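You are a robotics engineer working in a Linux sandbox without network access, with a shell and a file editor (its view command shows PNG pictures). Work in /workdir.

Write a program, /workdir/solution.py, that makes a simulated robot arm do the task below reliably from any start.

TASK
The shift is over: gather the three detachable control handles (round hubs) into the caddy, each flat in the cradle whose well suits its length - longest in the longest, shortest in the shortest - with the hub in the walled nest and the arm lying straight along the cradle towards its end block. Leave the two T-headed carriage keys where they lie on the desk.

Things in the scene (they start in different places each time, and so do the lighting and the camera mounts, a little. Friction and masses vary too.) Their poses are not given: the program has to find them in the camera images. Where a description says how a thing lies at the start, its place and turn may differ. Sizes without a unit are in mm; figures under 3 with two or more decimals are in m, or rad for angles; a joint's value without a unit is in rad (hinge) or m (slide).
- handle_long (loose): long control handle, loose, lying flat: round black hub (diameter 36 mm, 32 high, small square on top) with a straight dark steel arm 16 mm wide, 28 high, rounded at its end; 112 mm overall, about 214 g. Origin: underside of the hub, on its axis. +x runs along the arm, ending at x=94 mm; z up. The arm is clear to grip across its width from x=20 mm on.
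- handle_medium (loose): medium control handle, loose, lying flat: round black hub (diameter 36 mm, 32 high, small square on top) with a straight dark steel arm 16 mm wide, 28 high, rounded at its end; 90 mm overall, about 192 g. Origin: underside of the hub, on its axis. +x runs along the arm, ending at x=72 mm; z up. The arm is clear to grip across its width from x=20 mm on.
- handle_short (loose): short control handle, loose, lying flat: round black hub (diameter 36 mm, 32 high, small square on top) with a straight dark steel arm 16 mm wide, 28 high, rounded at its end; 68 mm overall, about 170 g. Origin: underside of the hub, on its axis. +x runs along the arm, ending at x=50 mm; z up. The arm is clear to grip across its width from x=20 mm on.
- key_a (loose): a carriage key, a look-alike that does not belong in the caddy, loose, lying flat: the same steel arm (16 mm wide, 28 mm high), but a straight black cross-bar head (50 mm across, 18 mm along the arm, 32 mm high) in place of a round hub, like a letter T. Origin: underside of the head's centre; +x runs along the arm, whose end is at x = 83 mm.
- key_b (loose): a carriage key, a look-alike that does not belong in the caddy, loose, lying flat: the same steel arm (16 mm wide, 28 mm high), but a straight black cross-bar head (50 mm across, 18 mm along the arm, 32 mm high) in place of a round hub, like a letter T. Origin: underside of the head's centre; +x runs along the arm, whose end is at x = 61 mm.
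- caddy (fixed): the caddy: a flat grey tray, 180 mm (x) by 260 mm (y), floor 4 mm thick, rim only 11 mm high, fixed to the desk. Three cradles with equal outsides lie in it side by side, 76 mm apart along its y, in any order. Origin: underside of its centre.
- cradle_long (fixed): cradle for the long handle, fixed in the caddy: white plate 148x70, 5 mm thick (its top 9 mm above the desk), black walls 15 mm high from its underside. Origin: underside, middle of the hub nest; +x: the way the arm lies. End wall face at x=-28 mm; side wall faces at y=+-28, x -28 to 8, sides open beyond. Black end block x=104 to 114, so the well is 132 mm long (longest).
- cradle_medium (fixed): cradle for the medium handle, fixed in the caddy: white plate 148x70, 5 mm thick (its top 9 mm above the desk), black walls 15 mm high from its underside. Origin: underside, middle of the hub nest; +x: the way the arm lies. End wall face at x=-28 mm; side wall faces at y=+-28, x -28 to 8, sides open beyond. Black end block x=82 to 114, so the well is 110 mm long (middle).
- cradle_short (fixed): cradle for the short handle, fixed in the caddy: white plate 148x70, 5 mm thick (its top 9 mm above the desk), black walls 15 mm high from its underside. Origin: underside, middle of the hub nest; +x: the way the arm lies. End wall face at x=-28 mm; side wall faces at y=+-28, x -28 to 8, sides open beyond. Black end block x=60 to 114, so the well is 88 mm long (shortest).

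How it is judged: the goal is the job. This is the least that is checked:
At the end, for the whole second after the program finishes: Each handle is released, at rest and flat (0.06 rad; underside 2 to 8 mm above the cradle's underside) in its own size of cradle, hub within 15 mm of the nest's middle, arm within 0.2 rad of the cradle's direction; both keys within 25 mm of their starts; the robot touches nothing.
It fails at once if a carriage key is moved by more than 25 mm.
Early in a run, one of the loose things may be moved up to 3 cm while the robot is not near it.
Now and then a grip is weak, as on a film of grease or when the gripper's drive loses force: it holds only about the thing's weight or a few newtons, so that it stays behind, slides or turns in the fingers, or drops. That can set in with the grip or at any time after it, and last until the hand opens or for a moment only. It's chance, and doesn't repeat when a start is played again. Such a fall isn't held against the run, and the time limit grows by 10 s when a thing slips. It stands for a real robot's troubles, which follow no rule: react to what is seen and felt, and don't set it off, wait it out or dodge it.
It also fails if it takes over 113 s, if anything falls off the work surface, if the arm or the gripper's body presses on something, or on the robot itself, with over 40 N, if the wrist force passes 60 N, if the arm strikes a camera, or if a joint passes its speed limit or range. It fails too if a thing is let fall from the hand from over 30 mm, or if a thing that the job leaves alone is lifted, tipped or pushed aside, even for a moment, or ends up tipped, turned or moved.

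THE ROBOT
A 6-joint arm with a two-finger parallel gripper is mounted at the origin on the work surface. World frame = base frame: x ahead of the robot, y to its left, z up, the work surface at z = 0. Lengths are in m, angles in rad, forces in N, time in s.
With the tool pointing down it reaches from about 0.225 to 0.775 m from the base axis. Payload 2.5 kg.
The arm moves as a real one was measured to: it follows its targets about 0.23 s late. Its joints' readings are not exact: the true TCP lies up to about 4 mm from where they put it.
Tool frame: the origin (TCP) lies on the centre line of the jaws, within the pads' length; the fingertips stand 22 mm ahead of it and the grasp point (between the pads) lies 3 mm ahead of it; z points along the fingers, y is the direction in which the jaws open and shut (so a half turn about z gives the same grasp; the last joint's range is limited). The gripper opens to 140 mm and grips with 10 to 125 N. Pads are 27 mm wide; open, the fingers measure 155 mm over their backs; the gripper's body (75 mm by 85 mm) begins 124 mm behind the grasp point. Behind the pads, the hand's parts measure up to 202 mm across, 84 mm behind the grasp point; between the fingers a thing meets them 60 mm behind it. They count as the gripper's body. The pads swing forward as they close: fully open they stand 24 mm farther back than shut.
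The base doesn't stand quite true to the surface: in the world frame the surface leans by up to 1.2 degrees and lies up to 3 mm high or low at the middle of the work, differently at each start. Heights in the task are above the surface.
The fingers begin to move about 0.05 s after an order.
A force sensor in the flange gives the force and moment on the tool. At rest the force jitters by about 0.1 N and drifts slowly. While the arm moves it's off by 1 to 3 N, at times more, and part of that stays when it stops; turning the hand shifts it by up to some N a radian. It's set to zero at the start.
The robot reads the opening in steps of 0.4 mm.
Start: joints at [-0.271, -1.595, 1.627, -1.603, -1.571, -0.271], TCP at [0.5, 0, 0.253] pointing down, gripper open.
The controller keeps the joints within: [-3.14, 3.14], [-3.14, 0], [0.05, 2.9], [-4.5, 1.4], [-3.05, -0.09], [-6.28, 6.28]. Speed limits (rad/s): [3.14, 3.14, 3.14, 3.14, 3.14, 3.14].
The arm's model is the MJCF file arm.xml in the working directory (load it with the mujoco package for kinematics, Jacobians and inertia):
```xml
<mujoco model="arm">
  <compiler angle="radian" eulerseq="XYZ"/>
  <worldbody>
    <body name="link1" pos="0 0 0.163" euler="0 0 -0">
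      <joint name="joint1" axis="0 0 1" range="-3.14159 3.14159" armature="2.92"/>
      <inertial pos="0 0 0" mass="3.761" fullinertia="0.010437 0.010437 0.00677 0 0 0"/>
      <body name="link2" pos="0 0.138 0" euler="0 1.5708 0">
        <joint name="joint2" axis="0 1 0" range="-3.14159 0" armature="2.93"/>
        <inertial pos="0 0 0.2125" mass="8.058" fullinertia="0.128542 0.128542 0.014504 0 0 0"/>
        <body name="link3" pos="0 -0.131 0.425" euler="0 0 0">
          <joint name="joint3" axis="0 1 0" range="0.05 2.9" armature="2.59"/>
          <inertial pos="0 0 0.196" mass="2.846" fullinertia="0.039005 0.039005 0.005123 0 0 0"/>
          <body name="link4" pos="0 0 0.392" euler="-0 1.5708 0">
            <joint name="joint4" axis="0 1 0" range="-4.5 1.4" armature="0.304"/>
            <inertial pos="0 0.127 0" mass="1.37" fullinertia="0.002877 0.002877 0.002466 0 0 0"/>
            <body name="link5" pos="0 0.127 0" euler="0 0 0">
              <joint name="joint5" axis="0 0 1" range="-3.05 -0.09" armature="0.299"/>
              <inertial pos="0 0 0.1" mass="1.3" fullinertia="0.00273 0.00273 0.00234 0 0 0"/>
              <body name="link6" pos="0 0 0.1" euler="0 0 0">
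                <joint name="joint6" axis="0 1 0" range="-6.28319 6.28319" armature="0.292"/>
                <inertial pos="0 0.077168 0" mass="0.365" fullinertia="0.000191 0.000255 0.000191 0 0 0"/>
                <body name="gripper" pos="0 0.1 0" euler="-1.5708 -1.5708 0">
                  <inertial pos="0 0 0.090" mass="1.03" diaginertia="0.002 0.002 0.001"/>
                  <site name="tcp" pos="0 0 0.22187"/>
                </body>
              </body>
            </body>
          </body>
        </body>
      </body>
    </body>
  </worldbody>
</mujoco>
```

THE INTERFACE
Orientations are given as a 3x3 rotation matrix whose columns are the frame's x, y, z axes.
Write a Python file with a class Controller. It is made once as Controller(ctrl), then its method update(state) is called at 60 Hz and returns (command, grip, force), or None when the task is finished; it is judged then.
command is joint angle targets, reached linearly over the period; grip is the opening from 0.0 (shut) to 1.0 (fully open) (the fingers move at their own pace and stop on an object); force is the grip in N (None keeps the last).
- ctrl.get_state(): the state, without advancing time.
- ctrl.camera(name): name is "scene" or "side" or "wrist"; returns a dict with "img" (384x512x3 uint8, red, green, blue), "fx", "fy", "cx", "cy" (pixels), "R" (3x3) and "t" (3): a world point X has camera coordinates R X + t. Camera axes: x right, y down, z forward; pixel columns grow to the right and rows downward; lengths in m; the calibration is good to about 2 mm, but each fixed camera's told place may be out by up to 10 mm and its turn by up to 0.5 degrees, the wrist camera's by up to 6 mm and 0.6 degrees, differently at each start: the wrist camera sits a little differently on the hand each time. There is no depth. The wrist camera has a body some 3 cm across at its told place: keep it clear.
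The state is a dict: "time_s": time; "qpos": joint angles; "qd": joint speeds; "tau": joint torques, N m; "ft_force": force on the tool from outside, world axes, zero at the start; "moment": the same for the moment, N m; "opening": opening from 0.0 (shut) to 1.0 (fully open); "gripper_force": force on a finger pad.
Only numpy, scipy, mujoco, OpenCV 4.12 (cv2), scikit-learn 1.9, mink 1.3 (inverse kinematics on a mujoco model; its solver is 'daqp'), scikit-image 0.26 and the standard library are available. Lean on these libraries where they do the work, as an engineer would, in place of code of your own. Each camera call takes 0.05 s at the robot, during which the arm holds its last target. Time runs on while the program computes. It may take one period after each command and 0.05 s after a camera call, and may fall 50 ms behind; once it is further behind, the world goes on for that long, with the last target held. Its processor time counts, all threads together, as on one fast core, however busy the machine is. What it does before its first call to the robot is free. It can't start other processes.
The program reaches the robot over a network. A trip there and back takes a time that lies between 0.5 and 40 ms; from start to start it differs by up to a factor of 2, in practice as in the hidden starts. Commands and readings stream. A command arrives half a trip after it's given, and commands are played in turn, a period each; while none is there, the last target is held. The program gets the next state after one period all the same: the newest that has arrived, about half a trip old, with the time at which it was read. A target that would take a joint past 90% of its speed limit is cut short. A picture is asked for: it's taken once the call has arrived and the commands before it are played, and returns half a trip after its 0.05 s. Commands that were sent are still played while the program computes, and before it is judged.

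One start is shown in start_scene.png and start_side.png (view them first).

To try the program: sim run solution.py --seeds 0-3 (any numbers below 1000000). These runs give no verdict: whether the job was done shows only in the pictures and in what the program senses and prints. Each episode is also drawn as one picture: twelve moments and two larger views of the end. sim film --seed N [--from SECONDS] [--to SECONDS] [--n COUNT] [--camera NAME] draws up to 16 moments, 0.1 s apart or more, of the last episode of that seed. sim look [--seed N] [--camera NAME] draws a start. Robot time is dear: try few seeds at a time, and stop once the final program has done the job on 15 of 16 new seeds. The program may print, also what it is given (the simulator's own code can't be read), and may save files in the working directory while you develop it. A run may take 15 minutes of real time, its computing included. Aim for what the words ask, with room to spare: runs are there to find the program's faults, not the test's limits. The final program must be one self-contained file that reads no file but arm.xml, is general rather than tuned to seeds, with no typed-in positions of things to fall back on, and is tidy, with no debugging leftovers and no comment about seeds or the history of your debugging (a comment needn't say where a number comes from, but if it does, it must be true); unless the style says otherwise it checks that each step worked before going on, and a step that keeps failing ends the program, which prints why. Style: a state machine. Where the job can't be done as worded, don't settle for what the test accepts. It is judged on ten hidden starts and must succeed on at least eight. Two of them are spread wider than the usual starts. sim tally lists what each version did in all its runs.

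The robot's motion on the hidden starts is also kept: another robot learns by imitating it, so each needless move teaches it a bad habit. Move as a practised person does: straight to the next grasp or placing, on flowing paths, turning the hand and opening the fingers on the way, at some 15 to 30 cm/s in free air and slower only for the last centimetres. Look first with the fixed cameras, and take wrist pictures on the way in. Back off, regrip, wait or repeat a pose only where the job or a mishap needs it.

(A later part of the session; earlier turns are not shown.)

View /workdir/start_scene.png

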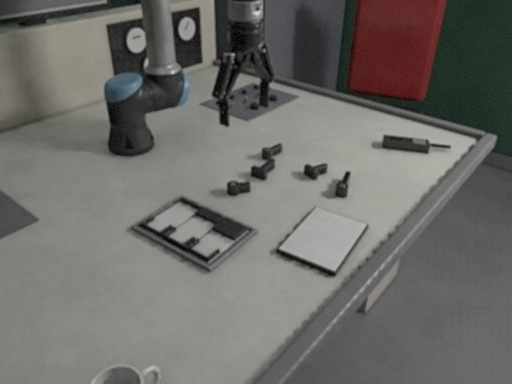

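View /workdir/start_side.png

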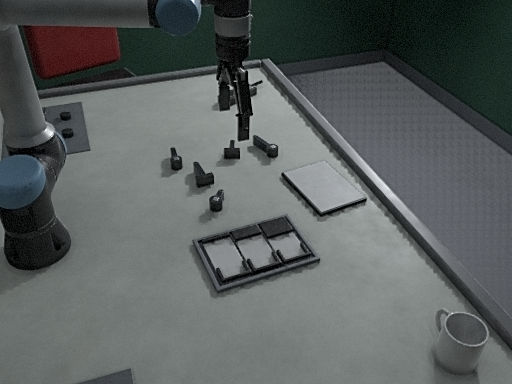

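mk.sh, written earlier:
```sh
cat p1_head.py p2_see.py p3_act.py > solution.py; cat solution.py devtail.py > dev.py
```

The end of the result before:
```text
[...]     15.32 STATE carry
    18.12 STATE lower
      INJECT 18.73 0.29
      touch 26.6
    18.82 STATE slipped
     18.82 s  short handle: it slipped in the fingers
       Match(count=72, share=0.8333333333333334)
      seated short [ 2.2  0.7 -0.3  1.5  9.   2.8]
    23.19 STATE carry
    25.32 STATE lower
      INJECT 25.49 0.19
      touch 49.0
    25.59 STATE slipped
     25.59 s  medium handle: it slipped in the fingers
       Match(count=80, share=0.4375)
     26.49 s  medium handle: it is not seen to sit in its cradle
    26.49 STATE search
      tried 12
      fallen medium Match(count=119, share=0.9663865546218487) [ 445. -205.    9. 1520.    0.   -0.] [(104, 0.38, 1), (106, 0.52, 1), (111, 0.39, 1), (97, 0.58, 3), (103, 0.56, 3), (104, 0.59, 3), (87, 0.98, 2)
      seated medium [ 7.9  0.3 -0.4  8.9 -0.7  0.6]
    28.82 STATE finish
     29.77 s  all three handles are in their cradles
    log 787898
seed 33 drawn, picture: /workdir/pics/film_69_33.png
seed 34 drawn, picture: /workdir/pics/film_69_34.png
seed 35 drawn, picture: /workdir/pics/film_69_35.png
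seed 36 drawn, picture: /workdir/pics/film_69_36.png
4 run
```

```bash
cd /workdir; cat mk.sh; wc -l p*.py; cat p1_head.py p3_act.py
```

```bash
cd /workdir; cat p2_see.py | head -c 29000
```

```bash
cd /workdir; cat p2_see.py | tail -c +29001; cat devtail.py droptail.py
```

```text
cat p1_head.py p2_see.py p3_act.py > solution.py; cat solution.py devtail.py > dev.py
(cat dev.py; echo "FRAC=${FRAC:-(.2,1.)}; DUR=lambda r:${DUR:-1.5}"; cat droptail.py) > drop.py
  168 p1_head.py
  622 p2_see.py
  711 p3_act.py
 1501 total
"""Gather three control handles into their cradles and leave the carriage keys alone.

Perception fits solid models of the things to the pictures; one filter holds their poses
together with the errors of the cameras and the lean of the desk. Motion is a sum of
overlapping smooth strokes. Controller, at the end, is the state machine.

The "hand" frame lies at the TCP, with z up the fingers and x away from the wrist camera,
so that it is parallel to the frame of a handle that is gripped with its hub in full view.
"""
import copy
import functools
import itertools
from collections import Counter, deque, namedtuple

import cv2
import mink
import mujoco
import numpy as np
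from scipy import ndimage
from scipy.optimize import linear_sum_assignment
from scipy.spatial.transform import Rotation

cv2.setNumThreads(1)

# ---------------------------------------------------------------- geometry

ARM_END = {"long": 0.094, "medium": 0.072, "short": 0.050, "key_a": 0.083, "key_b": 0.061}
BLOCK_START = {"long": 0.104, "medium": 0.082, "short": 0.060}
HANDLES, THINGS = tuple(BLOCK_START), tuple(ARM_END)
ARM_WIDTH, ARM_HEIGHT, HUB_RADIUS, HUB_HEIGHT = 0.016, 0.028, 0.018, 0.032
HUB_MIDDLE = np.array([0, 0, HUB_HEIGHT / 2])
HUB_LEVEL = (0.016, 0.018, 0.017, 0.018)  # height of that middle for each way up
NEST_X, CRADLE_PITCH, PLATE_TOP, WALL_TOP = -0.040, 0.076, 0.009, 0.019
STROKE, PAD_WIDTH, PAD_THICKNESS, TIP_SHUT = 0.140, 0.027, 0.0075, 0.022
CADDY_HALF = np.array([0.09, 0.13])
PIVOT = -0.012  # height in the hand frame of the middle of the pads' hold on an arm
REACH = (0.225, 0.775)
MIDDLE = np.array([np.mean(REACH), 0.0])
HAND_IN_TOOL = np.diag([-1.0, 1.0, -1.0, 1.0])

VAGUE, LIGHT, DARK, HIDDEN = range(4)
# A convex solid and the shade it shows. A glossy one lists bottom and top corners by turns.
Part = namedtuple("Part", "corners shade glossy", defaults=[False])


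def wrap(angle):
    return (angle + np.pi) % (2 * np.pi) - np.pi


def frame(x=0.0, y=0.0, z=0.0, yaw=0.0, pitch=0.0, roll=0.0):
    """The 4x4 transform of a pose."""
    T = np.eye(4)
    turn = np.empty(4)
    mujoco.mju_euler2Quat(turn, np.array([yaw, pitch, roll], float), "zyx")
    matrix = np.empty(9)
    mujoco.mju_quat2Mat(matrix, turn)
    T[:3, :3], T[:3, 3] = matrix.reshape(3, 3), (x, y, z)
    return T


def pose_of(T):
    """(x, y, z, yaw, pitch, roll) of a transform."""
    return np.r_[T[:3, 3], Rotation.from_matrix(T[:3, :3]).as_euler("ZYX")]


def apply(T, points):
    return points @ T[:3, :3].T + T[:3, 3]


def box(xs, ys, zs):
    return np.array(list(itertools.product(xs, ys, zs)), float)


def prism(outline, top):
    return np.array([(x, y, z) for x, y in outline for z in (0.0, top)])


def arc(x, radius, start, stop, count):
    return [(x + radius * np.cos(a), radius * np.sin(a)) for a in np.linspace(start, stop, count)]


def thing_parts(name):
    half = ARM_WIDTH / 2
    outline = [(0, half), (0, -half)] + arc(ARM_END[name] - half, half, -np.pi / 2, np.pi / 2, 9)
    arm = Part(prism(outline, ARM_HEIGHT), DARK)
    if name not in HANDLES:
        head = box((-0.009, 0.009), (-0.025, 0.025), (0, HUB_HEIGHT))
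        return [arm, Part(head, DARK, glossy=True)]
    # The hub shows facets, which make it look a little smaller than its radius.
    hub = prism(arc(0, 0.986 * HUB_RADIUS, 0, 2 * np.pi, 33)[:-1], HUB_HEIGHT)
    square = Part(box((-0.0066, 0.0066), (-0.0066, 0.0066), (0.033,)), LIGHT)
    return [arm, Part(hub, DARK, glossy=True), square]


def way_up(pose):
    """Quarter turns about the arm: 0 is upright, 2 upside down, 1 and 3 on a side."""
    return round(pose[5] / (np.pi / 2)) % 4


def about_hub(*pose):
    """A handle's pose from that of the middle of its hub."""
    return pose_of(frame(*pose) @ frame(*-HUB_MIDDLE))


def resting(name, way, x, y, floor, yaw):
    """The pose of a handle that rests some way up, with the middle of its hub over x, y."""
    sag = np.arcsin((HUB_RADIUS - ARM_WIDTH / 2) / (ARM_END[name] - ARM_WIDTH / 2))
    pitch = (0, sag, sag / 2, sag)[way]
    return about_hub(x, y, floor + HUB_LEVEL[way], yaw, pitch, way * np.pi / 2)


def distance_to(xy, name, pose):
    """From places on the desk to the middle line of a thing."""
    along, across = np.moveaxis((xy - pose[:2]) @ frame(yaw=pose[3])[:2, :2], -1, 0)
    return np.hypot(along - np.clip(along, 0, ARM_END[name]), across)


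def as_seen(parts, T):
    """What shows of the parts from the origin.

    Light parts are top faces. Glossy sides seen at a grazing angle mirror the desk.
    """
    facing = -T[:3, 2] @ T[:3, 3] / np.linalg.norm(T[:3, 3])
    return [Part(p.corners[int(facing > 0)::2], DARK) if p.glossy and abs(facing) > 0.935 else p
            for p in parts if p.shade != LIGHT or facing > 0.25]


def caddy_parts(order):
    """The caddy in drawing order, with the cradles of the named handles from -y to +y."""
    parts = [Part(box((-0.09, 0.09), (-0.13, 0.13), (0, 0.011)), VAGUE),
             Part(box((-0.082, 0.082), (-0.122, 0.122), (PLATE_TOP,)), DARK)]
    nests = [np.array([NEST_X, CRADLE_PITCH * slot, 0]) for slot in (-1, 0, 1)]
    parts += [Part(box((-0.030, 0.110), (-0.035, 0.035), (PLATE_TOP,)) + n, LIGHT) for n in nests]
    for nest, name in zip(nests, order):
        for xs, ys in (((-0.034, -0.028), (-0.035, 0.035)),
                       ((-0.034, 0.008), (0.028, 0.035)),
                       ((-0.034, 0.008), (-0.035, -0.028)),
                       ((BLOCK_START[name], 0.114), (-0.035, 0.035))):
            parts.append(Part(box(xs, ys, (PLATE_TOP, WALL_TOP)) + nest, DARK))
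    return parts


def tip_height(gap):
    """Height of the fingertips in the hand frame: they swing back as the jaws open."""
    return 0.1 - np.sqrt(0.1 ** 2 - (gap / 2 - 0.005) ** 2) - TIP_SHUT


def pad_parts(gap):
    """The pads as they show: their backs are rounded, so they look thinner than they are."""
    tip = tip_height(gap)
    return [Part(box((-PAD_WIDTH / 2, PAD_WIDTH / 2), (side * gap / 2, side * (gap / 2 + 0.006)),
                     (tip, tip + 0.065)), DARK) for side in (-1, 1)]


def linkage_parts(gap):
    """Bounds on the hand behind its pads."""
    tip, inner = tip_height(gap), gap / 2
    knuckle = box((-0.018, 0.018), (inner + 0.002, inner + 0.016), (tip + 0.060, tip + 0.075))
    links = np.vstack([box((-0.018, 0.018), (inner + 0.001, inner + 0.014), (tip + 0.070,)),
                       box((-0.014, 0.014), (inner + 0.034,), (tip + 0.077,)),
                       box((-0.020, 0.020), (0.009, 0.052 + inner / 2), (tip + 0.165 - inner / 3,))])
    palm = box((-0.022, 0.022), (-0.045, 0.045), (0.135, 0.150))
    return [Part(palm, HIDDEN)] + [Part(corners * (1, side, 1), HIDDEN)
                                   for corners in (knuckle, links) for side in (-1, 1)]


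SHAPES = {name: thing_parts(name) for name in THINGS}


# ---------------------------------------------------------------- motion

PERIOD = 1 / 60
X, Y, Z, YAW, PITCH, ROLL = range(6)
ALL, ACROSS = slice(None), [X, Y, YAW, PITCH, ROLL]


class Arm:
    """Kinematics of the hand frame."""

    def __init__(self):
        self.model = mujoco.MjModel.from_xml_path("arm.xml")
        self.data = mujoco.MjData(self.model)
        self.target = mink.Configuration(self.model)
        self.task = mink.FrameTask("tcp", "site", position_cost=1.0, orientation_cost=0.3)
        self.limits = [mink.ConfigurationLimit(self.model, min_distance_from_limits=0.03),
                       mink.VelocityLimit(self.model, {f"joint{i}": 2.5 for i in range(1, 7)})]

    def forward(self, qpos):
        """The hand's transform, and points along the arm's middle from base to palm."""
        self.data.qpos[:] = qpos
        mujoco.mj_kinematics(self.model, self.data)
        tool = np.eye(4)
        tool[:3, :3], tool[:3, 3] = self.data.site_xmat[0].reshape(3, 3), self.data.site_xpos[0]
        hand = tool @ HAND_IN_TOOL
        return hand, np.vstack([self.data.xpos, apply(hand, np.array([0, 0, 0.15]))])

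    def step_towards(self, pose):
        """The next joint targets."""
        self.task.set_target(mink.SE3.from_matrix(frame(*pose) @ HAND_IN_TOOL))
        speed = mink.solve_ik(self.target, [self.task], PERIOD, "daqp", 1e-7, limits=self.limits)
        self.target.integrate_inplace(speed, PERIOD)
        return self.target.q


class Path:
    """The hand's commanded pose: a sum of strokes that each speed up, cruise and slow down."""

    SPEED, TURN_RATE, RAMP = 0.28, 1.5, 0.55

    def __init__(self, pose):
        self.pose, self.clock = np.array(pose), 0.0
        self.idle = 0.0  # time since the last stroke ended
        self.stop()

    def stop(self, pose=None):
        self.pose = self.pose if pose is None else np.array(pose)
        self.goal, self.strokes = self.pose.copy(), []

    def brake(self):
        """Drop the strokes and run out smoothly from the present speed."""
        before = self.pose
        speed = (self.advance() - before) / PERIOD
        self.stop()
        self.goal = self.pose + 0.1 * speed
        self.strokes = [(0.2 * speed, self.clock - 0.2, 0.4)]

    def time_for(self, goal):
        change = goal - self.goal
        cruise = max(np.hypot(*change[:2]) / self.SPEED, np.abs(change[3:]).max() / self.TURN_RATE)
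        return max(cruise + self.RAMP, 0.3) if cruise > self.RAMP else max(2 * np.sqrt(cruise * self.RAMP), 0.3)

    def add(self, axes, goal, duration, delay=0.0):
        """Add a stroke that takes some axes of the goal to those of a pose."""
        change = np.zeros(6)
        change[axes] = (goal - self.goal)[axes]
        self.goal = self.goal + change
        self.strokes.append((change, self.clock + delay, duration))
        self.idle = 0.0

    def left(self, axes=ALL):
        """Time until the axes come to rest."""
        ends = [start + length for change, start, length in self.strokes if change[axes].any()]
        return max(ends, default=self.clock) - self.clock

    def advance(self):
        self.clock += PERIOD
        self.strokes = [s for s in self.strokes if self.clock < s[1] + s[2]]
        self.idle = 0.0 if self.strokes else self.idle + PERIOD
        self.pose = self.goal - sum(change * (1 - self.progress(self.clock - start, length))
                                    for change, start, length in self.strokes)
        return self.pose

    def progress(self, t, duration):
        ramp = min(self.RAMP, duration / 2)

        def run_up(t):
            u = min(max(t / ramp, 0.0), 1.0)
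            return ramp * u ** 3 * (1 - u / 2) + max(t - ramp, 0.0)

        return (run_up(t) - run_up(t - duration + ramp)) / (duration - ramp)


# ---------------------------------------------------------------- the state machine

GRIP_X, TIP_CLEARANCE = 0.035, 0.0055  # along the arm, and above its underside
GRIP_FORCE = 22.0  # ample for the weight, yet a handle that strikes something gives way
PLAYS = (0.032, 0.026, 0.020, 0.015, 0.011)  # choices for how much wider than the arm to open
HOVER = 0.042  # distance from a goal at which the hand comes straight in
CRUISE, CARRY, LOOKOUT = 0.115, 0.098, 0.200  # heights of the TCP above the desk
MAX_TILT = 0.6  # how far the hand tilts to make up for a handle that has turned in it
MAX_MISHAPS = 9
UP = np.eye(6)[Z]

Grasp = namedtuple("Grasp", "pose width gap")


def backed_off(pose):
    """A hand pose drawn back along its fingers."""
    return pose + np.r_[HOVER * frame(*pose)[:3, 2], 0, 0, 0]


def lowest(T, parts):
    return min(apply(T, part.corners)[:, 2].min() for part in parts)


class GiveUp(Exception):
    """A step kept failing."""


class Controller:
    """Each state is a generator that yields once a period and returns the next state.

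    The job:  survey, then choose > approach > inspect > grasp > carry > lower > release
              for each handle, then finish.
    Mishaps:  slipped, lay_down, search, move_clear, roll_over.
    """

    def __init__(self, ctrl):
        self.ctrl, self.arm, self.scene = ctrl, Arm(), Scene()
        self.state = self.hand = self.path = self.mount = None
        self.gap = STROKE
        self.forces = deque(maxlen=3)
        self.todo, self.name = list(HANDLES), None
        self.mishaps = Counter()
        self.source = self.hold = None  # where and how the present handle was picked up
        self.good_grip = None
        self.machine = self.run()

    def update(self, state):
        self.state = state
        self.hand, _ = self.arm.forward(state["qpos"])
        self.forces.append(state["ft_force"][2])
        if self.path is None:
            self.path = Path(pose_of(self.hand))
            self.arm.target.update(state["qpos"])
        try:
            next(self.machine)
        except StopIteration:
            return None
        return self.arm.step_towards(self.path.advance()), self.gap / STROKE, GRIP_FORCE

    def run(self):
        state = self.survey
        try:
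            while state is not None:
                print('%.2f'%self.state['time_s'],'STATE',state.__name__)
                state = yield from state()
        except GiveUp as reason:
            self.say(f"giving up: {reason}")

    def say(self, text):
        print(f"{self.state['time_s']:6.2f} s  {text}")

    def mishap(self, what):
        """Report a mishap, and give up if the present handle has had too many."""
        what = f"{self.name} handle: {what}" if self.name else what
        self.mishaps[self.name] += 1
        if self.mishaps[self.name] >= MAX_MISHAPS:
            raise GiveUp(f"{MAX_MISHAPS} mishaps, the last being: {what}")
        self.say(what)

    # ---- senses

    @property
    def opening(self):
        return self.state["opening"] * STROKE

    @property
    def push(self):
        """The upward force on the hand."""
        return np.mean(self.forces)

    @property
    def empty(self):
        return self.opening < ARM_WIDTH / 2

    @property
    def slipping(self):
        """Whether the squeeze or the opening has changed since the grip was last known good."""
        squeeze, opening = self.good_grip
        return self.state["gripper_force"] < 0.7 * squeeze - 1 or self.opening < opening - 0.0015

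    def accept_grip(self):
        self.good_grip = min(self.state["gripper_force"], GRIP_FORCE), self.opening

    def look(self, camera):
        shot = self.ctrl.camera(camera)
        now = self.ctrl.get_state()
        hand, joints = self.arm.forward(now["qpos"])
        if camera == "wrist":
            # The told camera pose gives the hand's pose at the very moment of the picture.
            if self.mount is None:
                self.mount = View.extrinsic(shot) @ hand
            hand = np.linalg.inv(View.extrinsic(shot)) @ self.mount
            self.scene.reset("wobble", 0, Scene.WOBBLE)
< truncated lines 382-557 >
...lse
            yield
        return True

    def close_on(self, grasp):
        """Shut the fingers; False, with them open again, if they don't stop at its width."""
        self.gap = 0.0
        readings = deque(maxlen=5)
        for _ in range(60):
            yield
            readings.append(self.opening)
            stopped = self.opening < grasp.gap - 0.003 and len(readings) == 5 and np.ptp(readings) < 0.0005
            if stopped or self.state["gripper_force"] > 0.9 * GRIP_FORCE:
                break
        if abs(self.opening - grasp.width) < 0.005:
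            held = pose_of(np.linalg.inv(self.hand) @ self.scene.world(self.name))
            self.source, self.hold, self.scene.held = self.scene[self.name].copy(), grasp, self.name
            self.scene.put(self.name, held)
            self.accept_grip()
            return True
        self.mishap(f"the fingers stopped {self.opening * 1000:.0f} mm apart, not {grasp.width * 1000:.0f} mm")
        self.gap = grasp.gap
        yield from self.wait(0.3)
        return False

    def touch_down(self, goal, doubt=0.0):
        """Come straight down, slowly at last, until support is felt; False if cut short."""
        self.path.add(ACROSS, goal, self.path.time_for(goal))
        delay = max(self.path.left(ACROSS) - 0.35, 0)
        self.path.add([Z], np.minimum(goal + (0.001 + doubt) * UP, self.path.goal), 0.85, delay)
        self.path.add([Z], goal - (0.005 + doubt) * UP, 1.15 + doubt / 0.008, delay + 0.5)
        rest = deque(maxlen=12)
        while self.path.idle < 0.25:
            rest.append(self.push)
            high = self.hand[2, 3] > goal[Z] + 0.010 + doubt
            if self.push - rest[0] > 3.0 or self.empty or high and self.slipping:
                print("  touch %.1f"%((self.hand[2, 3] - goal[Z])*1e3))
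                self.halt()
                return not high
            yield
        return True

    def fetch(self, grasp):
        """Fly to a grasp and take hold; False if that fails."""
        self.gap = grasp.gap
        self.fly(backed_off(grasp.pose), CRUISE)
        yield from self.wait(self.path.left(ACROSS))
        return (yield from self.reach_in(grasp.pose)) and (yield from self.close_on(grasp))

    def bring(self, goal, cruise, doubt=0.0):
        """Fly the held handle to a pose on the desk and set it down; stop if it is lost."""
        self.fly(goal + (0.025 + doubt) * UP, cruise)
        while self.path.left(ACROSS) > 0 and not self.empty:
            yield
        if not self.empty:
            self.accept_grip()
            if not (yield from self.touch_down(goal, doubt)):
                yield from self.wait(0.5)
                if not self.empty:
                    self.accept_grip()
                    yield from self.touch_down(goal, max(self.path.goal[Z] - goal[Z], 0) / 2 + doubt)
        self.path.brake()

    def let_go(self, gap, lying=None):
        """Open the fingers and enter the handle where it was let go, or where it is thought to be."""
        if lying is None:
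            lying = pose_of(np.linalg.inv(self.scene.desk()) @ self.hand @ frame(*self.scene[self.name]))
        self.scene.held = None
        self.scene.put(self.name, lying, Scene.LYING)
        self.gap = gap
        for _ in range(60):
            yield
            if self.opening > gap - 0.004:
                return
        raise GiveUp("the gripper does not open")

    def free_place(self):
        """A level frame on bare desk for the middle of a handle that points at or from the base."""
        spot = self.scene.free_spot(self.path.goal[:2])
        if spot is None:
            raise GiveUp("no free place on the desk to put the handle down")
        radial = np.arctan2(spot[1], spot[0])
        yaw = min((radial, radial + np.pi), key=lambda a: abs(wrap(a - self.path.goal[YAW])))
        return frame(*spot, 0, yaw) @ frame((HUB_RADIUS - ARM_END[self.name]) / 2)

    # ---- the states of the job

    def survey(self):
        """Find everything with all three cameras."""
        views = self.look_round()
        self.scene = Scene()
        pads = self.scene.find_pads(views[2])
        self.scene.find_caddy(views[:2])
        matches = self.scene.find_things(views, THINGS)
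        print('  ',{k:(m.count,round(m.share,2)) for k,m in matches.items()},(self.scene['wrist'][:6]*1e3).round(1),self.scene['desk'].round(4))
        unsure = [name for name, match in {"pads": pads, **matches}.items() if match.share < 0.4]
        if not unsure:
            self.scene.note_background(views[:2])
            return self.choose
        self.mishap(f"cannot make out {', '.join(unsure)}")
        yield
        return self.survey

    def choose(self):
        """Take the handles in the order that makes the shortest way."""
        def way(order):
            stops = [self.path.goal[:2]]
            for name in order:
                stops += [self.scene[name][:2], self.scene.nest(name)[:2, 3]]
            return np.linalg.norm(np.diff(stops, axis=0), axis=1).sum()

        yield
        if not self.todo:
            return self.finish
        for order in sorted(itertools.permutations(self.todo), key=way):
            self.name = order[0]
            if way_up(self.scene[self.name]) and self.plan_roll():
                return self.roll_over
            if self.plan_grasp():
                return self.move_clear if way_up(self.scene[self.name]) else self.approach
        self.mishap("no room for the fingers beside it")
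        return self.search

    def approach(self):
        """Fly towards the handle until the wrist camera has a good view of it."""
        grasp = self.plan_grasp()
        hover, self.gap = backed_off(grasp.pose), grasp.gap
        self.fly(hover, CRUISE)
        while self.path.left(ACROSS) > 0 or abs(self.hand[2, 3] - hover[Z] - 0.012) > 0.024:
            yield
        return self.inspect

    def inspect(self):
        """Make sure of the handle and its neighbours before the fingers go between them."""
        view = self.look("wrist")
        missing = yield from self.track(view)
        if missing:
            self.mishap(f"{', '.join(missing)} not seen where expected")
        elif not self.scene.shows_square(view, self.name):
            self.mishap("it does not look upright")
        elif not self.plan_grasp():
            return self.choose
        else:
            return self.grasp
        return self.search

    def grasp(self):
        grasp = self.plan_grasp()
        self.gap = grasp.gap
        if not (yield from self.reach_in(grasp.pose)) or not (yield from self.close_on(grasp)):
            return self.search
        self.scene[self.name][[Y, YAW, ROLL]] = 0  # the jaws have centred it
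        return self.carry

    def carry(self):
        """Lift and fly to above the cradle, feeling and watching the grip."""
        sag = max(-lowest(frame(*self.scene[self.name]), SHAPES[self.name]) - TIP_CLEARANCE - TIP_SHUT, 0)
        self.fly(self.plan_place() + HOVER * UP, CARRY + sag)
        lift_off = self.hand[2, 3] + 0.008
        while self.path.left(ACROSS) > 0:
            yield
            if self.slipping:
                return self.slipped
            if self.hand[2, 3] > lift_off:
                lift_off = np.inf
                if not self.grip_unchanged(self.look("wrist")):
                    return self.slipped
        view = self.look("wrist")
        if not self.grip_unchanged(view):
            return self.slipped
        trial = self.scene.copy()
        trial.loosen("caddy", (0.001, 0.001, 0.0005, 0.003, 0, 0))
        if trial.fit([view], ["caddy"])["caddy"].share > 0.5:
            self.scene = trial
        else:
            print('  CADDY NOT GOOD')
        return self.lower

    def lower(self):
        return self.release if (yield from self.touch_down(self.plan_place())) else self.slipped

    def release(self):
        """Open the fingers and see whether the handle sits in its cradle."""
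        yield from self.let_go(self.hold.width + PLAYS[1], pose_of(self.scene.nest(self.name)))
        view, trial = self.look("wrist"), self.scene.copy()
        trial.reset(self.name, trial[self.name].copy(), (0.004, 0.004, 0.003, 0.03, 0.04, 0.02))
        match = trial.fit([view], [self.name, "caddy"], (6, 4, 2, 2))[self.name]
        print('  ',match)
        if match.good:
            self.scene = trial
            if self.seated(self.name) and self.scene.shows_square(view, self.name):
                self.todo.remove(self.name)
                return self.choose
        self.mishap("it is not seen to sit in its cradle")
        return self.search

    def finish(self):
        """Draw clear and check all three cradles once more."""
        self.path.add([Z], self.at_height(self.path.goal, CRUISE), 0.8)
        yield from self.wait(0.95)
        self.todo = self.disturbed(self.look_round(), HANDLES)
        if not self.todo:
            self.say("all three handles are in their cradles")
            return None
        self.name = self.todo[0]
        self.mishap("it no longer sits in its cradle")
        return self.search

    def disturbed(self, views, names):
        """Those of the named things that the pictures do not show where they were."""
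        matches = self.scene.copy().fit(views, names, (3, 2))
        print('  ',{k:(m.count,round(m.share,2)) for k,m in matches.items()})
        return [name for name, match in matches.items() if match.seen and match.share < 0.5]

    # ---- the states after a mishap

    def slipped(self):
        """Come to a stop and see whether and how the handle is still held."""
        self.mishap("it slipped in the fingers")
        self.path.brake()
        at_source = distance_to(self.hand[:2, 3], self.name, self.source) < 0.015
        low = self.hand[2, 3] < self.at_height(self.path.goal, self.source[Z] + 0.065)[Z]
        for _ in range(30):
            yield
            if self.empty:
                break
        else:
            trial, match = self.scene.check_grip(self.look("wrist"), thorough=True)
            print('  thorough',match,(trial[self.name]*1e3).round(1))
            yield from self.wait(0.1)
            if not self.empty and match.good:
                self.scene = trial
                self.accept_grip()
                return self.carry if abs(trial[self.name][PITCH]) < MAX_TILT else self.lay_down
            if not self.empty:  # not to be seen: it hangs below the fingers
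                self.scene[self.name][:] = pose_of(frame(z=PIVOT - 0.005, pitch=-1.4) @ frame(-GRIP_X, 0, -ARM_HEIGHT / 2))
                return self.lay_down
        if np.hypot(*(self.plan_place() - self.path.goal)[:2]) < 0.01:
            yield from self.wait(0.4)
            return self.release
        if at_source and low:
            yield from self.let_go(self.hold.gap, self.source)
            return self.choose
        yield from self.let_go(ARM_WIDTH)
        return self.search

    def lay_down(self):
        """Stand the hanging hub on bare desk and swing the arm down about its far edge."""
        self.path.add([Z], self.at_height(self.path.goal, CARRY + 0.04), 0.8)
        yield from self.wait(0.7)
        if self.empty:
            return self.slipped
        place, held = self.free_place(), self.scene[self.name].copy()
        pivot = apply(np.linalg.inv(frame(*held)), np.array([0, 0, PIVOT]))

        def hand_at(pitch):
            x, _, z = apply(frame(-HUB_RADIUS, pitch=pitch) @ frame(HUB_RADIUS), pivot)
            return self.hand_pose(place @ frame(x, 0, z - PIVOT))

        pitch = min(held[PITCH], 0.0)
        yield from self.bring(hand_at(pitch), CARRY + 0.04, doubt=0.015)
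        if not self.empty:
            self.gap = self.hold.width - 0.0006  # the pads relax, so that the handle can turn
            sunk = (hand_at(pitch) - self.path.goal) * UP
            for k, step in enumerate(np.linspace(pitch, 0, 2 + int(-pitch / 0.15))[1:-1]):
                self.path.add(ALL, hand_at(step) - sunk * step / pitch, 0.5, 0.1 + 0.2 * k)
            rest = self.push
            while self.path.idle < 0.3 and self.push - rest < 12:
                yield
            self.path.stop(np.r_[self.hand[:3, 3], self.path.pose[3:]])
        yield from self.let_go(self.hold.width + PLAYS[0])
        return self.search

    def search(self):
        """Rise to see round the place of a mishap, and find again whatever has moved."""
        near, turn = self.scene[self.name][:2].copy(), 0.0
        near *= np.clip(np.hypot(*near), 0.33, 0.72) / np.hypot(*near)
        while True:
            yaw = self.path.goal[YAW] + turn
            lookout = self.hand_pose(frame(*near, LOOKOUT, yaw) @ frame(0.05))
            self.fly(lookout, CRUISE)
            while self.hand[2, 3] < lookout[Z] - 0.09:
                yield
            self.gap = STROKE
            yield from self.arrive()
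            if self.find_again(self.look_round()):
                return self.choose
            self.mishap("cannot find it")
            turn = 1.2

    def find_again(self, views):
        """Enter the present handle and whatever else has moved; False if it is not found."""
        shapes = self.scene.shapes
        del shapes[self.name]
        lost = [self.name] + self.disturbed(views, [name for name in THINGS if name != self.name])
        for name in lost[1:]:
            del shapes[name]
        found = []
        for name in lost:
            trial, match = self.scene.find_fallen(views, name, range(4) if name == self.name else [0])
            print('  fallen',name,match,(trial[name]*1e3).round(),[(m.count,round(m.share,2),way_up(t[name])) for t,m in self.scene.dbgf])
            if match.good and match.merit > 25:
                self.scene = trial
                found.append(name)
                if name in HANDLES:
                    self.todo = [n for n in self.todo if n != name] + [name] * (not self.seated(name))
        self.scene.shapes.update({name: SHAPES[name] for name in lost})
        return self.name in found

    def move_clear(self):
        """Take an overturned handle to where there is room to turn it."""
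        self.mishap("it lies overturned with no room to turn it")
        grasp = self.plan_grasp()
        if (yield from self.fetch(grasp)):
            held = frame(*self.scene[self.name])
            above = max(-lowest(held, SHAPES[self.name]), TIP_SHUT + 0.003)
            goal = self.hand_pose(self.free_place() @ frame(-held[0, 3], 0, above))
            yield from self.bring(goal, CARRY + 0.01, doubt=0.004)
            yield from self.let_go(grasp.gap)
        return self.search

    def roll_over(self):
        """Give an overturned handle a quarter turn towards upright."""
        self.mishap("it lies overturned")
        grasp, end = self.plan_roll()
        if (yield from self.fetch(grasp)):
            yield from self.bring(end, 0.055, doubt=0.002)
            yield from self.let_go(grasp.gap)
        return self.search
```

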